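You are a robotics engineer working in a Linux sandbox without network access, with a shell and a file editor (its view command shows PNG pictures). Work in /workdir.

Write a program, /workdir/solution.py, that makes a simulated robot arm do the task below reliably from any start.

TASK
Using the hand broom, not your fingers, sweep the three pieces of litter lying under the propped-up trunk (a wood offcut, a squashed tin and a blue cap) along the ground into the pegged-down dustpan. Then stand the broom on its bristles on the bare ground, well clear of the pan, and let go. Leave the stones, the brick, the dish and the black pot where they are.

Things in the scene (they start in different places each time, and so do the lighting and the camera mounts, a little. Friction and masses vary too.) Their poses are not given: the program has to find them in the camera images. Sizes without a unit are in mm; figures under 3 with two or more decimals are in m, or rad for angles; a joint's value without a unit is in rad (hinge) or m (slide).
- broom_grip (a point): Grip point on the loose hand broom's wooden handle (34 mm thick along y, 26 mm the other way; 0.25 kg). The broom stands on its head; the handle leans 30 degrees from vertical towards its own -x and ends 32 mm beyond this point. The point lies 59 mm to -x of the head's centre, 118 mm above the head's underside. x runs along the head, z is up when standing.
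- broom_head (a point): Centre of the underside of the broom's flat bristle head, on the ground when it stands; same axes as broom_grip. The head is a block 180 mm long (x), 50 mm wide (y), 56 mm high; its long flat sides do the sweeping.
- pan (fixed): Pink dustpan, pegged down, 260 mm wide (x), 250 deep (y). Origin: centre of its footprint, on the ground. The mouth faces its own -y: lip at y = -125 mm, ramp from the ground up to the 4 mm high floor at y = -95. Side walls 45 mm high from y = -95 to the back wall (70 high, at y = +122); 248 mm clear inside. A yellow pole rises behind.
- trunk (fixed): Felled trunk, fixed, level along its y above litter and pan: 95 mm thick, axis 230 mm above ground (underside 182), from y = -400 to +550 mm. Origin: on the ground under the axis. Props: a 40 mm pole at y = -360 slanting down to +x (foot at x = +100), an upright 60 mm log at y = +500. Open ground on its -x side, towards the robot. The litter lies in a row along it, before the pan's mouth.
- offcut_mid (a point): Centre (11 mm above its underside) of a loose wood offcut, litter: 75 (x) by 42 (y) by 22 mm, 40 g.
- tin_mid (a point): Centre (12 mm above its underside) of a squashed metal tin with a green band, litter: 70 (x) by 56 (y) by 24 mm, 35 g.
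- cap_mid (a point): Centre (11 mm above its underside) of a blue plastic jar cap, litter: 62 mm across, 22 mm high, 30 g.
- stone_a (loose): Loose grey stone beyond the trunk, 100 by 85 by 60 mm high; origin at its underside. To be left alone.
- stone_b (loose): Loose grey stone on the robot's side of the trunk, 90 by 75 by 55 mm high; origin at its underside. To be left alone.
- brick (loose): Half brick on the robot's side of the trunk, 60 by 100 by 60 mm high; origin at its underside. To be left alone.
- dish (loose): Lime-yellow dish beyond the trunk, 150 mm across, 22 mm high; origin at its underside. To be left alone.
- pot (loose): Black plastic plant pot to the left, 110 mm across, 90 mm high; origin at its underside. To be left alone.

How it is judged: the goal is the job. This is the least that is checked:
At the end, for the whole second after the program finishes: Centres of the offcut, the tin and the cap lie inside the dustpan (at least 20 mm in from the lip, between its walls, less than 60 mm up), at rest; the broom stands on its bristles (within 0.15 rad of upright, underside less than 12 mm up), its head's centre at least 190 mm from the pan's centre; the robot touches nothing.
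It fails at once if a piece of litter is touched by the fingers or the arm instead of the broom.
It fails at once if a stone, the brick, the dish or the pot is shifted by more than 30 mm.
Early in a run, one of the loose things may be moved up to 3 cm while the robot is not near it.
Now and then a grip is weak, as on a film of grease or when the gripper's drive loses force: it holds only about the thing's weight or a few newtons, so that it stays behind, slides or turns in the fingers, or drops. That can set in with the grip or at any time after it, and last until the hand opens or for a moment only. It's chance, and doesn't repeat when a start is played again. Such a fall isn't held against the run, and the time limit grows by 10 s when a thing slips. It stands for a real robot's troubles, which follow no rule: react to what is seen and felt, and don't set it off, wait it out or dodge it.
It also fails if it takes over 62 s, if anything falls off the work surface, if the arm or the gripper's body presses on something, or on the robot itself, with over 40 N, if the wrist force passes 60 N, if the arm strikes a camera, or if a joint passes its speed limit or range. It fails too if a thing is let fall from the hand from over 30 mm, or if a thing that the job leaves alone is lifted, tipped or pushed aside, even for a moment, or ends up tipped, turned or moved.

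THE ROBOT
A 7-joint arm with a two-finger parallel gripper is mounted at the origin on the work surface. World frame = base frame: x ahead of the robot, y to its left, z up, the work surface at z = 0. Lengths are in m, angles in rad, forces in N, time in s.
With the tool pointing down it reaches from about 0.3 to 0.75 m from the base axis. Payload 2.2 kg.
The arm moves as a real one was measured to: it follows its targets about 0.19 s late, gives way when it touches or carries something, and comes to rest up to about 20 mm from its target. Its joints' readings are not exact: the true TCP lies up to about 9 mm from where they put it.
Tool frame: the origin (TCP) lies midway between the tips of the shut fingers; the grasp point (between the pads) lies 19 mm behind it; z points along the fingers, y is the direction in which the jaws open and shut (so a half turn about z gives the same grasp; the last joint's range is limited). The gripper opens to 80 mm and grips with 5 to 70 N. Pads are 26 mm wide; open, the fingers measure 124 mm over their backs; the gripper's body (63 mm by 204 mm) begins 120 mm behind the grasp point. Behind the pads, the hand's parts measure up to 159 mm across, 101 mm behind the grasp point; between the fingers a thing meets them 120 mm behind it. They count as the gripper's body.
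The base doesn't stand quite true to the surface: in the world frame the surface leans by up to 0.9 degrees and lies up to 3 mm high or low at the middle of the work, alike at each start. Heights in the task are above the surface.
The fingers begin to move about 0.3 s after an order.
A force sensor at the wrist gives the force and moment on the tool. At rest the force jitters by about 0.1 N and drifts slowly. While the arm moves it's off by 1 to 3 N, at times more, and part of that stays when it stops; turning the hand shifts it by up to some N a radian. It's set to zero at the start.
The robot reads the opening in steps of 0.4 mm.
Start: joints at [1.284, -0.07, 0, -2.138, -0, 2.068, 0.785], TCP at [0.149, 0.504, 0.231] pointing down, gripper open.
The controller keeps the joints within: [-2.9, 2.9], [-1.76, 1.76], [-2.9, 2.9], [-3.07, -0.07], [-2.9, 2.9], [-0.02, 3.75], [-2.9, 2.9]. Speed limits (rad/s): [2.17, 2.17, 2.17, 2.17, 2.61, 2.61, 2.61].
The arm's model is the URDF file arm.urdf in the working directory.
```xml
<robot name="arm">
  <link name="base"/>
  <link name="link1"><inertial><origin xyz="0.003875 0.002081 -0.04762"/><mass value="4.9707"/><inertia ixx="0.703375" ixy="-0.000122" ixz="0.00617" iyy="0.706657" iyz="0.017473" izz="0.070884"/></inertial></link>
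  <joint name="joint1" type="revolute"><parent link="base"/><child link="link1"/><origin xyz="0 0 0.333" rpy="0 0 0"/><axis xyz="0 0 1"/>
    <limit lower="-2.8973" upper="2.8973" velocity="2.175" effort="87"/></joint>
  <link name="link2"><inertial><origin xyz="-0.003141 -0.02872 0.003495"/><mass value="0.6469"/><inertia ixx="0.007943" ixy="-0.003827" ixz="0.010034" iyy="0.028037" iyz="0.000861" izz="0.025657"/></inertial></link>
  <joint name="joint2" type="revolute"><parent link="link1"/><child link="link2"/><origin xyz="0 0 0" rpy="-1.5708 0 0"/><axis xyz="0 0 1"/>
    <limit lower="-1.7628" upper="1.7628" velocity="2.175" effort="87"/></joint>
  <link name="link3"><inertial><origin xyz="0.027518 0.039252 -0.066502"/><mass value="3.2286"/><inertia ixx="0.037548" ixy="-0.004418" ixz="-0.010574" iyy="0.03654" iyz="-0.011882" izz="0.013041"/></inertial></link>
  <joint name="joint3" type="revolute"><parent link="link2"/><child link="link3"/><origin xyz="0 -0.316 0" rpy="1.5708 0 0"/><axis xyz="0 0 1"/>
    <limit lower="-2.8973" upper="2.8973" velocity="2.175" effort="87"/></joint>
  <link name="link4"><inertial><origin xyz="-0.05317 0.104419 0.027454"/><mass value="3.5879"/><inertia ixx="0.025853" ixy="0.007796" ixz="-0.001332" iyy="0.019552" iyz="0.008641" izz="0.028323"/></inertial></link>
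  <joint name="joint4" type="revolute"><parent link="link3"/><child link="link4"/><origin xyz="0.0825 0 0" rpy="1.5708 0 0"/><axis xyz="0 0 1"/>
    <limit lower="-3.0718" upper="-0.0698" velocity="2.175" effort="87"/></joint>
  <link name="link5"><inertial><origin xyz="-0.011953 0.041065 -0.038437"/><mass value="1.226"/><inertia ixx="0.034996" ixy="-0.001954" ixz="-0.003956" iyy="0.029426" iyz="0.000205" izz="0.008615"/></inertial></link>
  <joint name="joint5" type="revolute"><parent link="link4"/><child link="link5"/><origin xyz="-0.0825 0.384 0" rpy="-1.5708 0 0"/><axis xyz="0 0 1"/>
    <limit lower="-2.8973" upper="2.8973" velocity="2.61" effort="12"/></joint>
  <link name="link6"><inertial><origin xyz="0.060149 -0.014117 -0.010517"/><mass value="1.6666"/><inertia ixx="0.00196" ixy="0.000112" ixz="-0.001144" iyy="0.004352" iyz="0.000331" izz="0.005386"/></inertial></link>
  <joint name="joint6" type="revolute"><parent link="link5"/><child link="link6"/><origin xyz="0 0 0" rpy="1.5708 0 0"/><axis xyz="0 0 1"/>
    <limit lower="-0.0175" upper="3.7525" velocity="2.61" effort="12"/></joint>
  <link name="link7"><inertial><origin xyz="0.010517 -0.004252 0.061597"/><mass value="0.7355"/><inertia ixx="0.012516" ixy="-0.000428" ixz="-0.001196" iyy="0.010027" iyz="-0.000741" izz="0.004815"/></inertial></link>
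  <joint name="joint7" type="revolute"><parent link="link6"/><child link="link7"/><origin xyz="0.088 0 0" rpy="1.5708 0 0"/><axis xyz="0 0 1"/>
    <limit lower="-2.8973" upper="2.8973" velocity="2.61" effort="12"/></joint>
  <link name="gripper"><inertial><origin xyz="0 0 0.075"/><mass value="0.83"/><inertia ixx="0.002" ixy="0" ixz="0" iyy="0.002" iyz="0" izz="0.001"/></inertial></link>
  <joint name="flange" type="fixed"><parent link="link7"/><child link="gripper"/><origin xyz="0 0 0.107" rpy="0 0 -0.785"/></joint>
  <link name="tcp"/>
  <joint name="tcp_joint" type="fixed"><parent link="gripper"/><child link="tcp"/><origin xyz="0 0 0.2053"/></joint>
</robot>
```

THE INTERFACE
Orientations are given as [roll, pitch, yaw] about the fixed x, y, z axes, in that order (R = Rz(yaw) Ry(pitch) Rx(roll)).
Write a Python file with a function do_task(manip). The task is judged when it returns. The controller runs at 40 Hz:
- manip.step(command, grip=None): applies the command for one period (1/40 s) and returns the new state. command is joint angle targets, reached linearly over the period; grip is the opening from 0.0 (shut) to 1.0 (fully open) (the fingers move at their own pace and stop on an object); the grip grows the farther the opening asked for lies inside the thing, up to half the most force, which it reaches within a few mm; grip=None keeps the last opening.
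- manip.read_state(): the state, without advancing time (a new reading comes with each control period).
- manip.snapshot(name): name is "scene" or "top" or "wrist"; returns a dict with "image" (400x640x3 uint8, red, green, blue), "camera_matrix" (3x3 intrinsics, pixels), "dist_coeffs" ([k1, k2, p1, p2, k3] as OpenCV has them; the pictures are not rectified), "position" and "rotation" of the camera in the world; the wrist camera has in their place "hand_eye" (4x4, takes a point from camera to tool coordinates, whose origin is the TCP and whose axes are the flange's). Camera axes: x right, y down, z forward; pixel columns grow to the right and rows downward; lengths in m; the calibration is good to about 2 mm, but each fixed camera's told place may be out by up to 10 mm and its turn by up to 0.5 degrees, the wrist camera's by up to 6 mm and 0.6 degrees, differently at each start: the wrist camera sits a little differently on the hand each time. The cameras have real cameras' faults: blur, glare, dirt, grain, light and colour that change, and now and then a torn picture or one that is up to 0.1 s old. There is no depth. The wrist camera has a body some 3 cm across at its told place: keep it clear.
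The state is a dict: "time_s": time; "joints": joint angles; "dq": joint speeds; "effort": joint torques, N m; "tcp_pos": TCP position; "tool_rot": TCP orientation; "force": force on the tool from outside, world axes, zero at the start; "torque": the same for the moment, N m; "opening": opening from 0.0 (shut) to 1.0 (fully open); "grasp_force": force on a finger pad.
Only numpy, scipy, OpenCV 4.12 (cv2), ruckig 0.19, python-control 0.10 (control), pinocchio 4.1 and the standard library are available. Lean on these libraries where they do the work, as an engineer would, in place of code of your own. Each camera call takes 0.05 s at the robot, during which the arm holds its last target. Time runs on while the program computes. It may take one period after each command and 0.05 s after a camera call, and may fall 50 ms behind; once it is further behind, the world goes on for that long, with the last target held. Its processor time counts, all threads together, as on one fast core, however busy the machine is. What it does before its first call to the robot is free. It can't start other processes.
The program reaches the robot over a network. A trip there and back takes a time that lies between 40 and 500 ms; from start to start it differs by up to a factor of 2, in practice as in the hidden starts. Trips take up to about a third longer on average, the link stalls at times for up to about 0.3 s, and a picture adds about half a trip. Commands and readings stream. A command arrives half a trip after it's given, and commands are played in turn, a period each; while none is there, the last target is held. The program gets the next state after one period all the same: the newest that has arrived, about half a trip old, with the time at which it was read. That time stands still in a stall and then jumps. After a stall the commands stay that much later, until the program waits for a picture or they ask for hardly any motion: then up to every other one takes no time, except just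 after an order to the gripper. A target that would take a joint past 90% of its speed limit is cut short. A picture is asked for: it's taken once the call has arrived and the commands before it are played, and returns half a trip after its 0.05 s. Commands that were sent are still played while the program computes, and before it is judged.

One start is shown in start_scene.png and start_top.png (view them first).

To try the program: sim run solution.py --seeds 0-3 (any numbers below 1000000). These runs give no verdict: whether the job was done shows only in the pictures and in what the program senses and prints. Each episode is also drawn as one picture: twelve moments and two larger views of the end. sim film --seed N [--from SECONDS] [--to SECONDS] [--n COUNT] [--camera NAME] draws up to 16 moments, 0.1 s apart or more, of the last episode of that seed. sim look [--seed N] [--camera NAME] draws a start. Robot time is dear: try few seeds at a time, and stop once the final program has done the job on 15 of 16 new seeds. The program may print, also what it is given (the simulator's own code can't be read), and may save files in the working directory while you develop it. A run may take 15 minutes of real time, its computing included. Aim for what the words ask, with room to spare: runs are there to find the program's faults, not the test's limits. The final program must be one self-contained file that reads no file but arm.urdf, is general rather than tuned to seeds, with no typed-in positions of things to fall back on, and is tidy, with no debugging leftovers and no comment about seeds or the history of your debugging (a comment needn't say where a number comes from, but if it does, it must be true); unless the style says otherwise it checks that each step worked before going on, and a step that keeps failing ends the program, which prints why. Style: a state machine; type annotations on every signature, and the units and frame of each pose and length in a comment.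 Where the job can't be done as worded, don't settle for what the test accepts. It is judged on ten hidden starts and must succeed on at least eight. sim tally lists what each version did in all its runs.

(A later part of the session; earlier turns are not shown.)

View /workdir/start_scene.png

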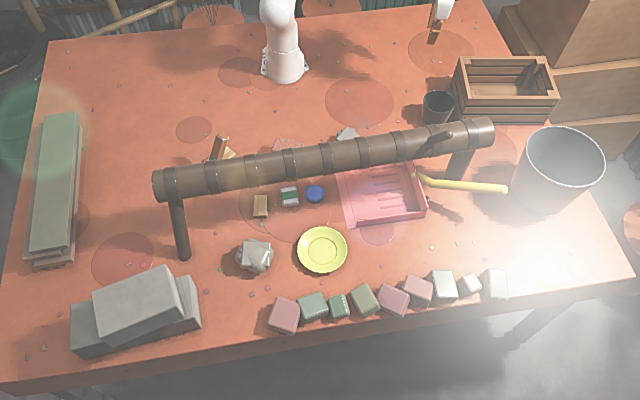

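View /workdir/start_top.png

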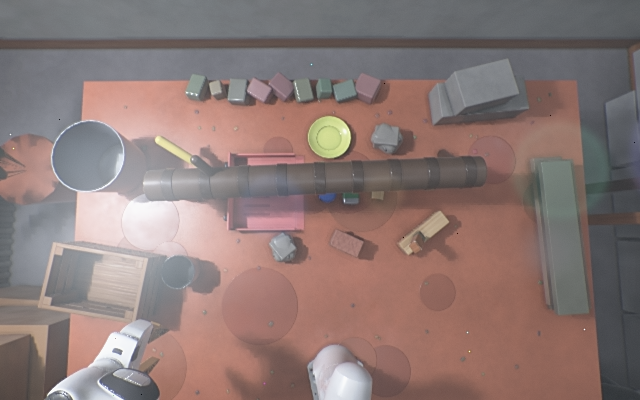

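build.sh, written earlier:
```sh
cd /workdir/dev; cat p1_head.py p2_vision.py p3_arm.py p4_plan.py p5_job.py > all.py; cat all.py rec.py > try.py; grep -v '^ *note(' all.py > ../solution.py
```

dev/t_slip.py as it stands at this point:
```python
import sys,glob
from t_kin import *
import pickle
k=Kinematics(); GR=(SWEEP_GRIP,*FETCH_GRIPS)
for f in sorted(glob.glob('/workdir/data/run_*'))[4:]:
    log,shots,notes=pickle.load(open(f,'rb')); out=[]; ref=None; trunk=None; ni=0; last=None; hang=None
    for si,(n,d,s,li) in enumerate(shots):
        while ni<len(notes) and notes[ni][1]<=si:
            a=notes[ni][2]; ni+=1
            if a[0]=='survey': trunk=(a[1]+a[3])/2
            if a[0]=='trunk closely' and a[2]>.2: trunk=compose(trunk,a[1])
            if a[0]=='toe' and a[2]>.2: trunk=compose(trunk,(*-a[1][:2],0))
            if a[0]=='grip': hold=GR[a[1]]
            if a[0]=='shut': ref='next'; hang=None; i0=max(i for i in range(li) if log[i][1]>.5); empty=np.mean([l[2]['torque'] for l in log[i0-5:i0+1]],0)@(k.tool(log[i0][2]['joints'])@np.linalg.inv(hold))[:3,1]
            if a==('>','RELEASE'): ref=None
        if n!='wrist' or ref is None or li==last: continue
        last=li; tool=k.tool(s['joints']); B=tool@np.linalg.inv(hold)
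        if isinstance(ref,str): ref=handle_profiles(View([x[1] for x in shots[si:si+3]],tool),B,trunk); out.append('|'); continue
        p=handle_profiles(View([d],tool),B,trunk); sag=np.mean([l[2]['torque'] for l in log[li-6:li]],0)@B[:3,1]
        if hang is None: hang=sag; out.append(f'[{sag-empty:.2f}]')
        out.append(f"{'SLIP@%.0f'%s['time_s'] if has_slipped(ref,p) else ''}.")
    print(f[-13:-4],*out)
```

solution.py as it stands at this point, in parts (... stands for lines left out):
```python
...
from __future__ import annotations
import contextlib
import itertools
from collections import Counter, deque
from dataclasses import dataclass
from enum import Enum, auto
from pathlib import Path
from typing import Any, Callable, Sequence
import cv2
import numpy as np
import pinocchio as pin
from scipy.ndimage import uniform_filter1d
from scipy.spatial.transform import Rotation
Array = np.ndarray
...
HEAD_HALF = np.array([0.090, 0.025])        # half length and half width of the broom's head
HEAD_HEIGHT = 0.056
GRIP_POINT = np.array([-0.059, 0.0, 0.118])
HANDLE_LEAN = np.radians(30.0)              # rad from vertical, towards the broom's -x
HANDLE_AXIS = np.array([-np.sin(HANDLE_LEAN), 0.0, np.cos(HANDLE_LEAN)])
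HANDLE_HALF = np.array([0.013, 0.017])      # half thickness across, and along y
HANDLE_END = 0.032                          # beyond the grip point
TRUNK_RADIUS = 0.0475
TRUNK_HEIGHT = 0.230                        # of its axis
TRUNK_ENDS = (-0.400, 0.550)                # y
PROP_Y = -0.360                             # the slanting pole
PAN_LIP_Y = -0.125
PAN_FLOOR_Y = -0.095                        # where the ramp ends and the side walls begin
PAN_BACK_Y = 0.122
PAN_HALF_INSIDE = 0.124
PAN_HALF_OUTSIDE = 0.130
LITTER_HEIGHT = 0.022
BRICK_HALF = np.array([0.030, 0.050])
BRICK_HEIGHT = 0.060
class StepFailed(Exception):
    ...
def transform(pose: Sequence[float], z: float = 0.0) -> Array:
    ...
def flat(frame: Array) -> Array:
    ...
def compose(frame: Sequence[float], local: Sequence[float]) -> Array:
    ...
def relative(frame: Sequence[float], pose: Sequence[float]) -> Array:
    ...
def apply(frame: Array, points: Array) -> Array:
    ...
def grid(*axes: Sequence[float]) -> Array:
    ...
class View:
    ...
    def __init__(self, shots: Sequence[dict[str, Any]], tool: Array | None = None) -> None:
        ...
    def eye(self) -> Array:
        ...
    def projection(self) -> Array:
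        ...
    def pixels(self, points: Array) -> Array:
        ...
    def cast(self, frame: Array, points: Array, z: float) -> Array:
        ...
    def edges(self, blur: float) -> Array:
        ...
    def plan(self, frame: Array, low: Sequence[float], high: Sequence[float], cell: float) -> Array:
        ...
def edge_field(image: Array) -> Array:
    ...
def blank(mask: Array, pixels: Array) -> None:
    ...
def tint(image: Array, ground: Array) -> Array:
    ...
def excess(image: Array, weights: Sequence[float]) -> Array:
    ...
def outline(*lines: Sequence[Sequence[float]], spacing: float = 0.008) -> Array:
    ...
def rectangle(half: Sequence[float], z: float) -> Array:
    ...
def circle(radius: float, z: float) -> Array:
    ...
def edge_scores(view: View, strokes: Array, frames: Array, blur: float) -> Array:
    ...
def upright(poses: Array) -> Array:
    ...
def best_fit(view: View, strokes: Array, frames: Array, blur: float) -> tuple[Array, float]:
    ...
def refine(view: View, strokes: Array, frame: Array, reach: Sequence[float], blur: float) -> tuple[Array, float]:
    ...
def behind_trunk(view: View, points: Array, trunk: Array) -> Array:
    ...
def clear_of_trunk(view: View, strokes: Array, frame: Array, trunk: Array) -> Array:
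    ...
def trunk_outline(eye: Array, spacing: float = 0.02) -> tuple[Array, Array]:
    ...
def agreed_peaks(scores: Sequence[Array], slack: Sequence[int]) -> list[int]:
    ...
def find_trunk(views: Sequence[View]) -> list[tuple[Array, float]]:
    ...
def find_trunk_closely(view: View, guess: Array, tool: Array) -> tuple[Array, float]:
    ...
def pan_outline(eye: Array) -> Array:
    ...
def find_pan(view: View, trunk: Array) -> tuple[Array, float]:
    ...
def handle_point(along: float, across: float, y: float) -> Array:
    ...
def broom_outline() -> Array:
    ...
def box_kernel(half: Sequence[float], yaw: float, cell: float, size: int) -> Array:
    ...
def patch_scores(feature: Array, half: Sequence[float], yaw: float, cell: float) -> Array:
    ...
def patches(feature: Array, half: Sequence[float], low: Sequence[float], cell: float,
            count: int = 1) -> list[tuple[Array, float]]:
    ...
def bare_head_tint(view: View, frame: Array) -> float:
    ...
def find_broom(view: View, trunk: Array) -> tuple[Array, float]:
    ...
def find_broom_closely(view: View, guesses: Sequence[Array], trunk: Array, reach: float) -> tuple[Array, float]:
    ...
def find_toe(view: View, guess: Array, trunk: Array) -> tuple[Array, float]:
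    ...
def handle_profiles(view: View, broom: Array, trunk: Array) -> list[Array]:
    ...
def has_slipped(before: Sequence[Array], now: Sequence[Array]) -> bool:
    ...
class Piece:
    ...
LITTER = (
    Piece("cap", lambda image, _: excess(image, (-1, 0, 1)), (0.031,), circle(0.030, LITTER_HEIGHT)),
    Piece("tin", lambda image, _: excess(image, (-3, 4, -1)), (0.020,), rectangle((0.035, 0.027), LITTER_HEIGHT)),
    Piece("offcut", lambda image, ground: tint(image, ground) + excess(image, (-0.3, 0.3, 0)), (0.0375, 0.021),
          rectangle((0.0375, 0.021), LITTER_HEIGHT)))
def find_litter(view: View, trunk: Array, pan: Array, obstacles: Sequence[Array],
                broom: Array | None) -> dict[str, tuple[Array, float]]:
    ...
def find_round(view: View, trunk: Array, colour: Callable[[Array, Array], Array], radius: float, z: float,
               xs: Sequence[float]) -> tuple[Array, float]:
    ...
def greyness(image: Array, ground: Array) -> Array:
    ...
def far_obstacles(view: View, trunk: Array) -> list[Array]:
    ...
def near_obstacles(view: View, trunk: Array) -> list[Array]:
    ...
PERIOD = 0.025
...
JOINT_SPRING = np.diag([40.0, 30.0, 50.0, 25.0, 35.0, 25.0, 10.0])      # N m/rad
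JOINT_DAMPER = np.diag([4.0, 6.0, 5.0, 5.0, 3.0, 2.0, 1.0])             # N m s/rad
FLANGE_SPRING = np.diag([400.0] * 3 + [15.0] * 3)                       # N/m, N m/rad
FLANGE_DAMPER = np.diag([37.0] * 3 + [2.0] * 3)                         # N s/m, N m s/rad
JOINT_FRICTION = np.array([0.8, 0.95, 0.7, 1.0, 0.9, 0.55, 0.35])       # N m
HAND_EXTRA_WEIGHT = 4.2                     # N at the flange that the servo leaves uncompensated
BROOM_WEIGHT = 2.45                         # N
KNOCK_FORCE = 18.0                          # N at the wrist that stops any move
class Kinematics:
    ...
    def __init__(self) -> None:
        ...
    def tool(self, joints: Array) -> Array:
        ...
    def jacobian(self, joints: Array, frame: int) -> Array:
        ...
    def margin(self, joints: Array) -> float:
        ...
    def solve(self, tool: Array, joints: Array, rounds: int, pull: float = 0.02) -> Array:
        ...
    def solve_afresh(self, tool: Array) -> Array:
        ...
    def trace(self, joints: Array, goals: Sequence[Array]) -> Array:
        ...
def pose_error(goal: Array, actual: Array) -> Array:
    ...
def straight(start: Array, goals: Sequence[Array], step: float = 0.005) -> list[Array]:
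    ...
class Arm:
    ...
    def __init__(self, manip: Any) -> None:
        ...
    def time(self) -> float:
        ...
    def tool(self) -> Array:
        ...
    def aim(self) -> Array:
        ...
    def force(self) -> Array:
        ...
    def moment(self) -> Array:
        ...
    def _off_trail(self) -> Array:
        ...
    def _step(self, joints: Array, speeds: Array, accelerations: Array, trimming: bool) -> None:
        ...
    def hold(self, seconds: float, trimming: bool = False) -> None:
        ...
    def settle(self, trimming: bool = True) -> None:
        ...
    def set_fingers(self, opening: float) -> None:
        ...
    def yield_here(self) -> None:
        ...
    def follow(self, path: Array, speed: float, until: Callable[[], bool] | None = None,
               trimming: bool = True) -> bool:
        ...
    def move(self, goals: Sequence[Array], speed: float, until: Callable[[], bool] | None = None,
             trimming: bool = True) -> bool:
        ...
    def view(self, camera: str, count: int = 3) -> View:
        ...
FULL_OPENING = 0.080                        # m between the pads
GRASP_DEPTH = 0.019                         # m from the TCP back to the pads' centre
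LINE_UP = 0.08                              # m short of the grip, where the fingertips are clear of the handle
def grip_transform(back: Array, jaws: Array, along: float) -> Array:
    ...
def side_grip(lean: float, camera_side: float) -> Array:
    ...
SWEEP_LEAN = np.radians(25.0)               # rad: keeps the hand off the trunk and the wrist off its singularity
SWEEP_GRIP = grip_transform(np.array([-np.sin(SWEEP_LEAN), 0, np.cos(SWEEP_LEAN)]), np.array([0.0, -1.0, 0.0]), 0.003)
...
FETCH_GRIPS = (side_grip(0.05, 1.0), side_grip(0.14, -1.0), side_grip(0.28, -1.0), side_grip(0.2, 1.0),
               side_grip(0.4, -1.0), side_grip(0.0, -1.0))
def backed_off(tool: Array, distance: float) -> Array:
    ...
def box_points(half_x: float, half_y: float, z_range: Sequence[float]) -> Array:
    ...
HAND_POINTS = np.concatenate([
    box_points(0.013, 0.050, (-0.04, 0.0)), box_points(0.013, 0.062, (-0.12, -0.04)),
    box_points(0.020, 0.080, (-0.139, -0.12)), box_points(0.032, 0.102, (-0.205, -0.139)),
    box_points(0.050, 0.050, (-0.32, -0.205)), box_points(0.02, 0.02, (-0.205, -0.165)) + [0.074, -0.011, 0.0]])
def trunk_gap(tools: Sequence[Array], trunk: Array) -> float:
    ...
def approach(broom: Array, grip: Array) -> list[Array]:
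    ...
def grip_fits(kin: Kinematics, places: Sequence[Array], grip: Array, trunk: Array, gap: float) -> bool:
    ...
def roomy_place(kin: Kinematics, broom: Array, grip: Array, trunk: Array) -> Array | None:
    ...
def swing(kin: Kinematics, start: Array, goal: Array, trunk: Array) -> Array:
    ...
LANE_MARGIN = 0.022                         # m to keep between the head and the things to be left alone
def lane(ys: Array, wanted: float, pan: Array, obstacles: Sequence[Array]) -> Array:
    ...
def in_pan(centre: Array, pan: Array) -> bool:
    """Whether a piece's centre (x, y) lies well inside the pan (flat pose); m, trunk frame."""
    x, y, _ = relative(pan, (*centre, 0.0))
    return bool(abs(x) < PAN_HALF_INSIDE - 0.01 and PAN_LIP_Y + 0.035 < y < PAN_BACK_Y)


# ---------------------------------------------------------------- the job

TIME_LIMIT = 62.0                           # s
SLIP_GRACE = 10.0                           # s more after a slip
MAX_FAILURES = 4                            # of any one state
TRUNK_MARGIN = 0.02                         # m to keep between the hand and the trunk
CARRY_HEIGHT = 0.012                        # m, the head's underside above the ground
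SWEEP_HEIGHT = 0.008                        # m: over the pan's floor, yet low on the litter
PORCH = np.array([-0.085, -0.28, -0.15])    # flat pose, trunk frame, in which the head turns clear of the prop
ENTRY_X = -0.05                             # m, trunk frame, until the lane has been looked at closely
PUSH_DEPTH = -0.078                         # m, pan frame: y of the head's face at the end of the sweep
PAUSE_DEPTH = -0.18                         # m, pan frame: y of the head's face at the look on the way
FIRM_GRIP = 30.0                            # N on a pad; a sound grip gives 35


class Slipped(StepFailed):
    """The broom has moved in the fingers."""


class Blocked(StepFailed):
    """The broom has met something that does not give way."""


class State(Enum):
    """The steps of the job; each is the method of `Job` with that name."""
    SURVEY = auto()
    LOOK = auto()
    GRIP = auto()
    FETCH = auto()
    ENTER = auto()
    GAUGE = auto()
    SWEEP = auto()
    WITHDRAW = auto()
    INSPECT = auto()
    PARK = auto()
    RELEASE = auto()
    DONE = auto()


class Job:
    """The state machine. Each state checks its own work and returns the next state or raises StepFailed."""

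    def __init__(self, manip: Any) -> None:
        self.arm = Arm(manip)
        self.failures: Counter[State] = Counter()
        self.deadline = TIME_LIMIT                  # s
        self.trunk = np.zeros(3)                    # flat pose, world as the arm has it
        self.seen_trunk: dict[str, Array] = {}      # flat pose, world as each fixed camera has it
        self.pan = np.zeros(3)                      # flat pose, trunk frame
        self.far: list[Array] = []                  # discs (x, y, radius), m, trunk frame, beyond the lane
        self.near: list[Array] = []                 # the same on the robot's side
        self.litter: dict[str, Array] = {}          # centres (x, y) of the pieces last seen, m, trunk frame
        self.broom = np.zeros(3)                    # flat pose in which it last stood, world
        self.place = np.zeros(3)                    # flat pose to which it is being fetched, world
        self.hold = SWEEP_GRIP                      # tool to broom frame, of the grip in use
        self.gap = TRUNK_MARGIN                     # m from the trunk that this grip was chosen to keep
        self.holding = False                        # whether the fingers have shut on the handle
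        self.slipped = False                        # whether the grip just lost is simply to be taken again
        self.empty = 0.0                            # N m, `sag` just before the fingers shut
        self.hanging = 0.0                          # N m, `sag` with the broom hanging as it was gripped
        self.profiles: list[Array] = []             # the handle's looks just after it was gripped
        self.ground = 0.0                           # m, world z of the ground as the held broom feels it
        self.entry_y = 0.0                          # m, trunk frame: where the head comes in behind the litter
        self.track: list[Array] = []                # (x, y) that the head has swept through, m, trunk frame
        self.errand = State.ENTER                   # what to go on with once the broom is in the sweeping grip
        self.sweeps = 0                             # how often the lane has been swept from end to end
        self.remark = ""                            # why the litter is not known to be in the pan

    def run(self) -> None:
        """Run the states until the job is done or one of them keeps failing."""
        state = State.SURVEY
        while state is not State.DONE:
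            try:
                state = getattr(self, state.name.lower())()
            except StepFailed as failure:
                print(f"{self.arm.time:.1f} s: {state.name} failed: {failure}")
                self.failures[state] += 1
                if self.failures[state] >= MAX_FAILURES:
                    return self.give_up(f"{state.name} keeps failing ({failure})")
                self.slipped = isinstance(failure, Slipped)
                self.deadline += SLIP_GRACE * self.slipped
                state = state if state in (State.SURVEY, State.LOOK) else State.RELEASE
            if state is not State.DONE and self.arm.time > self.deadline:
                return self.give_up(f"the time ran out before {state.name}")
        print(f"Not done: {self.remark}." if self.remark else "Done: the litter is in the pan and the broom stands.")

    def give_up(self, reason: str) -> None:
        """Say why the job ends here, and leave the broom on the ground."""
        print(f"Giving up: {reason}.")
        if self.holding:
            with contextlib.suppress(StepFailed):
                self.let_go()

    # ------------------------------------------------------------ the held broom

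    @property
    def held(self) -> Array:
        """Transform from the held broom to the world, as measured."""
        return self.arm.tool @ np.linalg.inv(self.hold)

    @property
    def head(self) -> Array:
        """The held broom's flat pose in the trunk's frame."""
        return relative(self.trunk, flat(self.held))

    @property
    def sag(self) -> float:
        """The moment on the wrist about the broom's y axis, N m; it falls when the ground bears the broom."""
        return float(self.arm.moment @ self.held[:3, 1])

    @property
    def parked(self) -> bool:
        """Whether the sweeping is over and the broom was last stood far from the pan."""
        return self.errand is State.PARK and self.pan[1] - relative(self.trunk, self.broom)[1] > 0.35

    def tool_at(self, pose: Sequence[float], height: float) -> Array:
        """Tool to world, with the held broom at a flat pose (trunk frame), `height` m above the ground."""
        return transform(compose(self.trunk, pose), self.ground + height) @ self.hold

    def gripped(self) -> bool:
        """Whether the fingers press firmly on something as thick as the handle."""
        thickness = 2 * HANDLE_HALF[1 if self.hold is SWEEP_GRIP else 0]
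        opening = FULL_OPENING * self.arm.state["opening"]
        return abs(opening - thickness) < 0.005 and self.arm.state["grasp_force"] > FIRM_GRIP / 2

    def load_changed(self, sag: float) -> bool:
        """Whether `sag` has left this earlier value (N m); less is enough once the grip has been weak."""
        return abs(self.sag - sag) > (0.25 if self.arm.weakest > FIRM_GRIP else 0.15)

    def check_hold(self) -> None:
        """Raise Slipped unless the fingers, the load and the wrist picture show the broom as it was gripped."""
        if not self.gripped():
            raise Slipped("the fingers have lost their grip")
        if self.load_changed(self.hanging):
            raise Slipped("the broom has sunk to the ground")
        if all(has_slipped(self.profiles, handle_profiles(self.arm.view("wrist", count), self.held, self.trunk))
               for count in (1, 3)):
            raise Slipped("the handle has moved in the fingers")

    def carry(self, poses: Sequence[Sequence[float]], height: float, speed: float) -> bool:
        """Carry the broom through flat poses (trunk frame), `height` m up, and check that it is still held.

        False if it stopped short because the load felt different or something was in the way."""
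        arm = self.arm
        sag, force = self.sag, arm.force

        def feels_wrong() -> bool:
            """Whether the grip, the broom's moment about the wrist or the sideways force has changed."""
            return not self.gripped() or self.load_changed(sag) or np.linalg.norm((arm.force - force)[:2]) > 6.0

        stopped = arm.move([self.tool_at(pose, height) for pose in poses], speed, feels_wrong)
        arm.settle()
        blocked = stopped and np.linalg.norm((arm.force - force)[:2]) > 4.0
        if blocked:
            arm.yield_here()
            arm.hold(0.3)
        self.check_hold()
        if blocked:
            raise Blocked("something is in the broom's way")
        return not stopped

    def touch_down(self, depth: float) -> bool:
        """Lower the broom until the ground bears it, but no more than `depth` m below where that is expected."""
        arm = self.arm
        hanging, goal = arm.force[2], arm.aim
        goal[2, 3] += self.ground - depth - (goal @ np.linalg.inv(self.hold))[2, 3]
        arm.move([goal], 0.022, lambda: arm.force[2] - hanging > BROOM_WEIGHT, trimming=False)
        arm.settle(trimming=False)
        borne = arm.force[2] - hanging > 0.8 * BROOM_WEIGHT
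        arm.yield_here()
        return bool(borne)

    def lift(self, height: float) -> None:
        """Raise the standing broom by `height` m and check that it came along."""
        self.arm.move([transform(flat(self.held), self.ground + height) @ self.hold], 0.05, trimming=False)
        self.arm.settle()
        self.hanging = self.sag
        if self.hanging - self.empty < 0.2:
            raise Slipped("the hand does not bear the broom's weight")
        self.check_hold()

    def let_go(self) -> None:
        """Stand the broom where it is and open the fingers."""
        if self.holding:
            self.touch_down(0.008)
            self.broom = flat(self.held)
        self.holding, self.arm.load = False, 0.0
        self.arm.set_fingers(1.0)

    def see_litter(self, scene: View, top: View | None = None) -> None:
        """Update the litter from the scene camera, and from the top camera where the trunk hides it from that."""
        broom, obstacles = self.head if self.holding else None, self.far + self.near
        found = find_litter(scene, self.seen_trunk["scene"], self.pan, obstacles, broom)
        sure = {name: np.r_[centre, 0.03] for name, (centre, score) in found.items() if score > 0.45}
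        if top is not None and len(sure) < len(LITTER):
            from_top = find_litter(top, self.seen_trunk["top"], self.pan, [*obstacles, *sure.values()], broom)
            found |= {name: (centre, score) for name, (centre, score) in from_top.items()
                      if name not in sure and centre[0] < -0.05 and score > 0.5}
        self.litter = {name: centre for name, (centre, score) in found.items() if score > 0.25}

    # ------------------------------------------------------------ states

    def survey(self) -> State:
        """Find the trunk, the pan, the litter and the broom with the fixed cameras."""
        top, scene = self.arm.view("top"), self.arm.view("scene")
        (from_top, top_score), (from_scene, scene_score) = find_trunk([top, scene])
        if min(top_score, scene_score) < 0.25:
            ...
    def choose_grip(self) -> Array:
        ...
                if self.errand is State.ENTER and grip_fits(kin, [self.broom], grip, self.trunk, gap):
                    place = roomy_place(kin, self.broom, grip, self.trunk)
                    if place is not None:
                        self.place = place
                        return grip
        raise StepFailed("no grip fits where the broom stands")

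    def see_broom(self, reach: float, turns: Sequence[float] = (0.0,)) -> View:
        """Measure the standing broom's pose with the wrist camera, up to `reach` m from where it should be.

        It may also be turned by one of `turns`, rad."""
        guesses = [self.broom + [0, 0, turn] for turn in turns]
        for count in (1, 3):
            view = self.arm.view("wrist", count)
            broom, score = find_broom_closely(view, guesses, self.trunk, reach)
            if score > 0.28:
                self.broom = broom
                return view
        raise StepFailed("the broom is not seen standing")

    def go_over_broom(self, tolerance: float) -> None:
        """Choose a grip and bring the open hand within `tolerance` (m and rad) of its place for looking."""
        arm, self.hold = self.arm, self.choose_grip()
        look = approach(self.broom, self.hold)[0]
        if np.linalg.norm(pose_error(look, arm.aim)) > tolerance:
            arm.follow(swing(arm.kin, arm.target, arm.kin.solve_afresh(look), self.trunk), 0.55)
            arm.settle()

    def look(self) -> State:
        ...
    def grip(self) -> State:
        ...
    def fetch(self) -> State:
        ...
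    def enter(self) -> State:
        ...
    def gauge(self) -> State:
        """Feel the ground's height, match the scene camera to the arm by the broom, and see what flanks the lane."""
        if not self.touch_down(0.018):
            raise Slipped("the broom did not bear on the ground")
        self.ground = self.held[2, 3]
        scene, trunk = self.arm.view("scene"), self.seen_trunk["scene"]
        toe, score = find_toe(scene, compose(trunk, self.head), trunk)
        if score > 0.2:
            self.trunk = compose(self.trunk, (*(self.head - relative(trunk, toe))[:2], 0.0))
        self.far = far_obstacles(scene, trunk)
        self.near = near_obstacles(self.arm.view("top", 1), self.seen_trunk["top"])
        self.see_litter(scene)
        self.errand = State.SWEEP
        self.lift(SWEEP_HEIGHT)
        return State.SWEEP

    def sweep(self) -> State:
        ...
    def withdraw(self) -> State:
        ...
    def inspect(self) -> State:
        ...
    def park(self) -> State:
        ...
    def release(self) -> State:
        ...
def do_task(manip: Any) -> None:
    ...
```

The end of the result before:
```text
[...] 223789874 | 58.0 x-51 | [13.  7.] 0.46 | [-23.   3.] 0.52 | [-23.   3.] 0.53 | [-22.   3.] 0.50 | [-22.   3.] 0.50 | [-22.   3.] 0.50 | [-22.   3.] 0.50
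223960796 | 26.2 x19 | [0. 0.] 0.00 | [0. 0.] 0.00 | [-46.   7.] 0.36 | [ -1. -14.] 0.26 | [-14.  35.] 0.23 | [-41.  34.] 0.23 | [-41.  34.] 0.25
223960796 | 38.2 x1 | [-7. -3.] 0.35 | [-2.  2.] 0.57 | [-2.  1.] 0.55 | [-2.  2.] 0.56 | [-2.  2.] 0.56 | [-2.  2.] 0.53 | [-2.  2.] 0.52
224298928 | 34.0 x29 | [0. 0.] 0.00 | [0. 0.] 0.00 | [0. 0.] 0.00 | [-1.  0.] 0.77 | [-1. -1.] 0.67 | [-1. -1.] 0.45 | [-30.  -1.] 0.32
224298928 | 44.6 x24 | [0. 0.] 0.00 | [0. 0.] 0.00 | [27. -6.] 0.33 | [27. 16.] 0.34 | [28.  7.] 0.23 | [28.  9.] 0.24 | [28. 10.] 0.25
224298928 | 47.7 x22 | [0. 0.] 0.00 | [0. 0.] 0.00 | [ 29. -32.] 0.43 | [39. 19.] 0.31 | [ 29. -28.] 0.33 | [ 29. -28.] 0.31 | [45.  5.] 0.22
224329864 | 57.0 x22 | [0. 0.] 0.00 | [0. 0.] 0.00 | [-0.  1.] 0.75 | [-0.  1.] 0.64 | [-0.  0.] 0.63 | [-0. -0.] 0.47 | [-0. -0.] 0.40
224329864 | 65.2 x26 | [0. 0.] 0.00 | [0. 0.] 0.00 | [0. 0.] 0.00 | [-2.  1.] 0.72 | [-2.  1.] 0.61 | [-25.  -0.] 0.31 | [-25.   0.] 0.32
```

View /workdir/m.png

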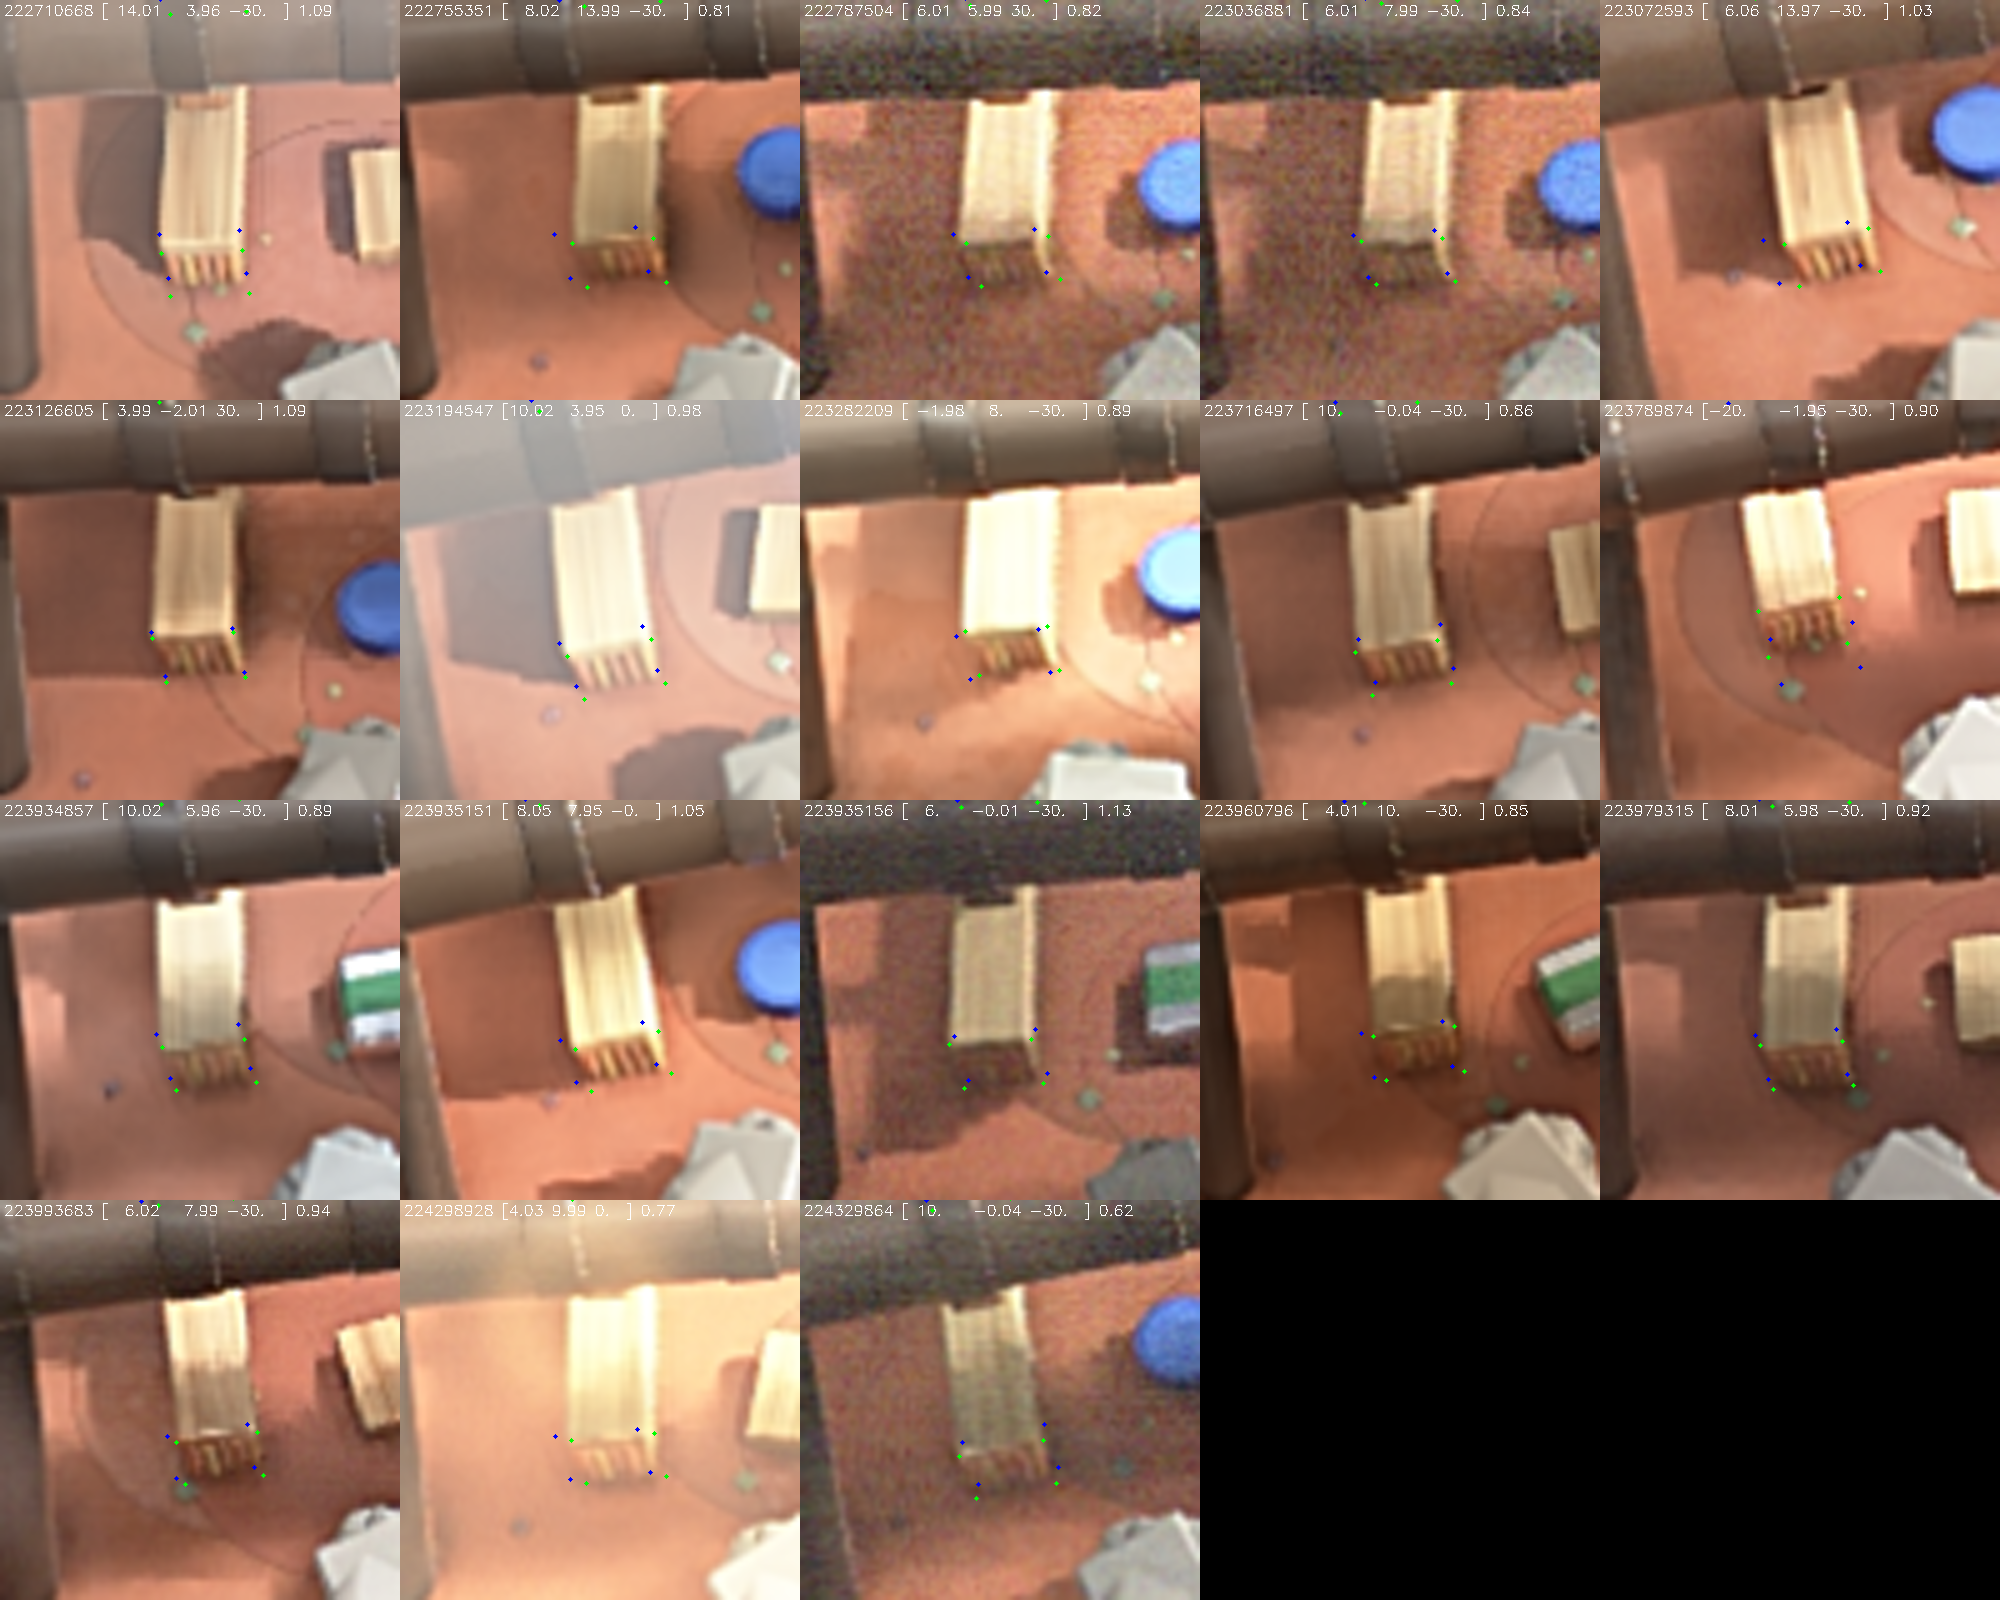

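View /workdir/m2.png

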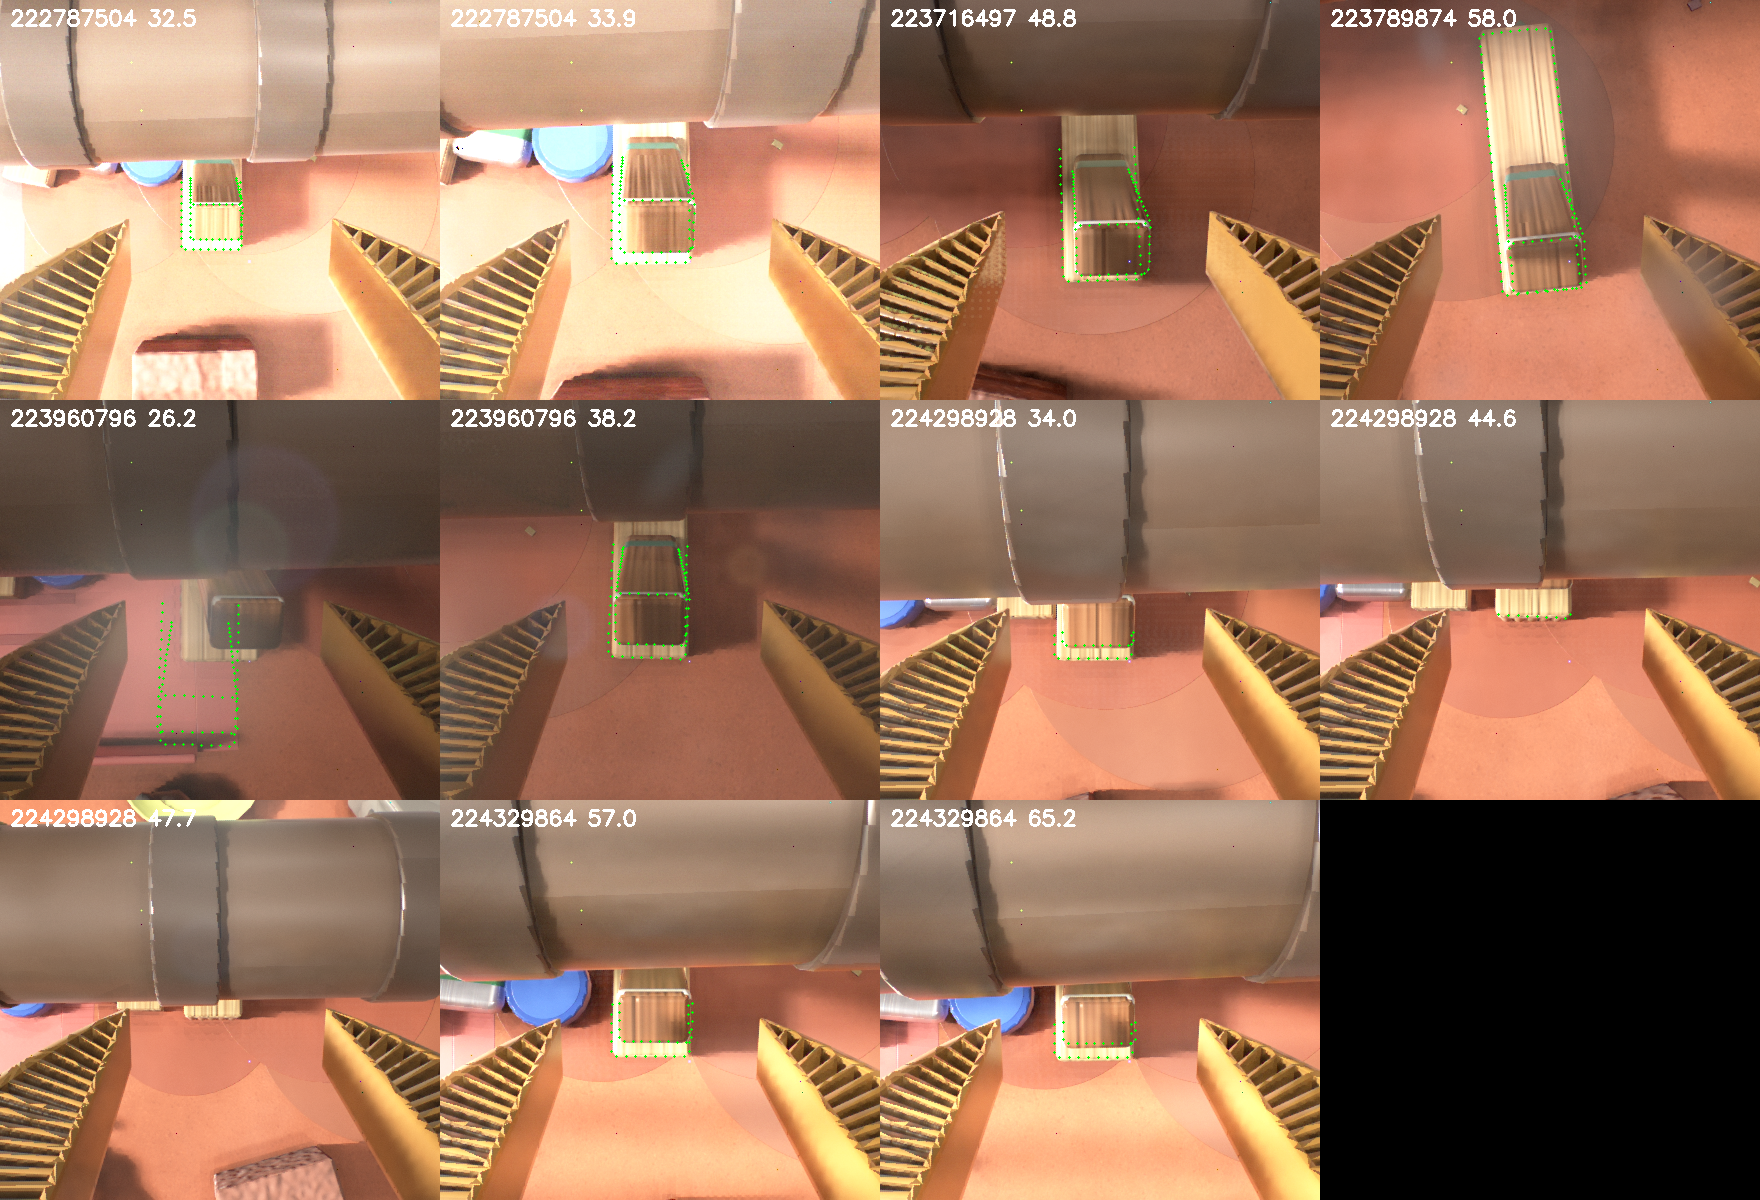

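```bash
cd /workdir && python3 - <<'E'
def sub(f,a,b):
    s=open(f).read(); assert s.count(a)==1,(f,a,s.count(a)); open(f,'w').write(s.replace(a,b))
f='dev/p5_job.py'
sub(f,'''        scene, trunk = self.arm.view("scene"), self.seen_trunk["scene"]
        toe, score = find_toe(scene, compose(trunk, self.head), trunk)
        note('toe',relative(trunk, toe)-self.head,score,self.head)
        if score > 0.35:
            x, y, _ = self.head - relative(trunk, toe)
            self.trunk = compose(self.trunk, (min(x, TRUNK_MARGIN / 2), y, 0.0))    # +x takes the hand nearer
        self.far = far_obstacles(scene, trunk)
''','''        scene = self.arm.view("scene")
        seen = self.see_toe(scene, self.head)
        if seen is not None:
            x, y, _ = self.head - seen
            self.trunk = compose(self.trunk, (min(x, TRUNK_MARGIN / 2), y, 0.0))    # +x takes the hand nearer
        self.far = far_obstacles(scene, self.seen_trunk["scene"])
''')
sub(f,'''    # ------------------------------------------------------------ states
''','''    def see_toe(self, scene: View, guess: Array) -> Array | None:
        """The flat pose near `guess` in which the scene camera sees the broom stand, if it does; trunk frame."""
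        trunk = self.seen_trunk["scene"]
        toe, score = find_toe(scene, compose(trunk, guess), trunk)
        note('toe' if self.holding else 'toe again',relative(trunk, toe)-guess,score,guess)
        return np.r_[relative(trunk, toe)[:2], guess[2]] if score > 0.45 else None

    def see_broom(self, reach: float, turns: Sequence[float] = (0.0,)) -> View:
        """Measure the standing broom's pose, up to `reach` m from where it should be; return the wrist picture.

        It may also be turned by one of `turns`, rad. Under the trunk the wrist camera sees little of it,
        so there the scene camera finds it and the wrist camera only refines that."""
        stood = relative(self.trunk, self.broom)
        hidden = stood[0] > HIDDEN_X
        seen = self.see_toe(self.arm.view("scene"), stood) if hidden else None
        if seen is not None:
            self.broom, reach = compose(self.trunk, seen), 0.012
        guesses = [self.broom + [0, 0, turn] for turn in turns]
        for count in (1, 3):
            view = self.arm.view("wrist", count)
            broom, score = find_broom_closely(view, guesses, self.trunk, reach)
            note('see broom',broom,broom-self.broom,score)
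            if score > (0.4 if hidden else 0.28):
                self.broom = broom
                return view
            if seen is not None:
                return view
        raise StepFailed("the broom is not seen standing")

    # ------------------------------------------------------------ states
''')
s=open(f).read(); i=s.rindex('    def see_broom('); j=s.index('    def go_over_broom'); open(f,'w').write(s[:i]+s[j:])
sub(f,'''    def see_litter(self''','''    # ------------------------------------------------------------ seeing

    def see_litter(self''')
sub(f,'''PUSH_DEPTH =''','''HIDDEN_X = -0.03                            # m, trunk frame: from here on the trunk hides the head from the hand
PUSH_DEPTH =''')
E
sh dev/build.sh; python3 -m pyflakes solution.py; awk 'length>120' solution.py; cd dev; cat inject.py
sed -i "s/if a\[0\]=='toe' and a\[2\]>.2: trunk=compose(trunk,(\*-a\[1\]\[:2\],0))$/if a[0]=='toe': d_=relative(sc,find_toe(View([x[1] for x in shots[notes[ni-1][1]-3:notes[ni-1][1]]]),compose(sc,a[3]),sc)[0])-a[3]; trunk=compose(trunk,(min(-d_[0],.01),-d_[1],0))/; s/if a\[0\]=='survey': trunk=(a\[1\]+a\[3\])\/2/if a[0]=='survey': trunk=(a[1]+a[3])\/2; sc=a[3]/" t_slip.py; python3 t_slip.py
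```

```text

# ---- fault injection: loosen the fingers DELAY s into the n-th visit of a state, until the hand opens
_FAULTS=list(FAULTS); _f={'t':None,'seen':Counter()}
for _n in State:
    if _n is not State.DONE:
        def _w(self,f=getattr(Job,_n.name.lower()),n=_n):
            _f['seen'][n.name]+=1
            for name,k,delay,gap in _FAULTS:
                if name==n.name and k==_f['seen'][name]: _f['t']=self.arm.time+delay; _f['gap']=gap; print('inject',name,_f['t'])
            return f(self)
        setattr(Job,_n.name.lower(),_w)
_st=_Rec.step
def _s(s,c,grip=None):
    if _f['t'] is not None and _ARM[0].time>_f['t']:
        if grip>0.9: _f['t']=None
        else: grip=_f['gap']/80
    return _st(s,c,grip)
_Rec.step=_s
222710668 | [0.48] . . | | [0.42] . . . . . . . .
222755351 | [0.41] . . | [0.37] . . . . . . . .
222787504 | [0.44] . SLIP@9. | [0.45] . . . .
223036881 | [0.45] . . . . . . .
223072593 | [0.41] . . . . . . .
223126605 | [0.40] . . | [0.36] . . . . . . .
223194547 | [0.37] . . | [0.34] . . . . . . .
223282209 | [0.50] . . | [0.45] . SLIP@27. | [0.43] . . . . . . . . . .
223716497 | [0.45] . | [0.47] . . | [0.43] . . . . . | [0.42] . . .
223789874 | [0.44] . . | [0.40] . | [0.33] . . . . . .
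223934857 | [0.35] . . . . . . .
223935151 | [0.46] . . . . . . .
223935156 | [0.37] . . . . . . .
223960796 | [0.33] . . . . . | [0.36] . . . | [0.36] . . .
223979315 | [0.35] . . . . . . .
223993683 | [0.40] . . | [0.36] . . . . . . .
224298928 | [0.49] . . | [0.47] . . . . | [0.56] . .
224329864 | [0.35] SLIP@10. | [0.34] . . | [0.26] SLIP@33. | [0.31] . . . . | [0.38] .
```

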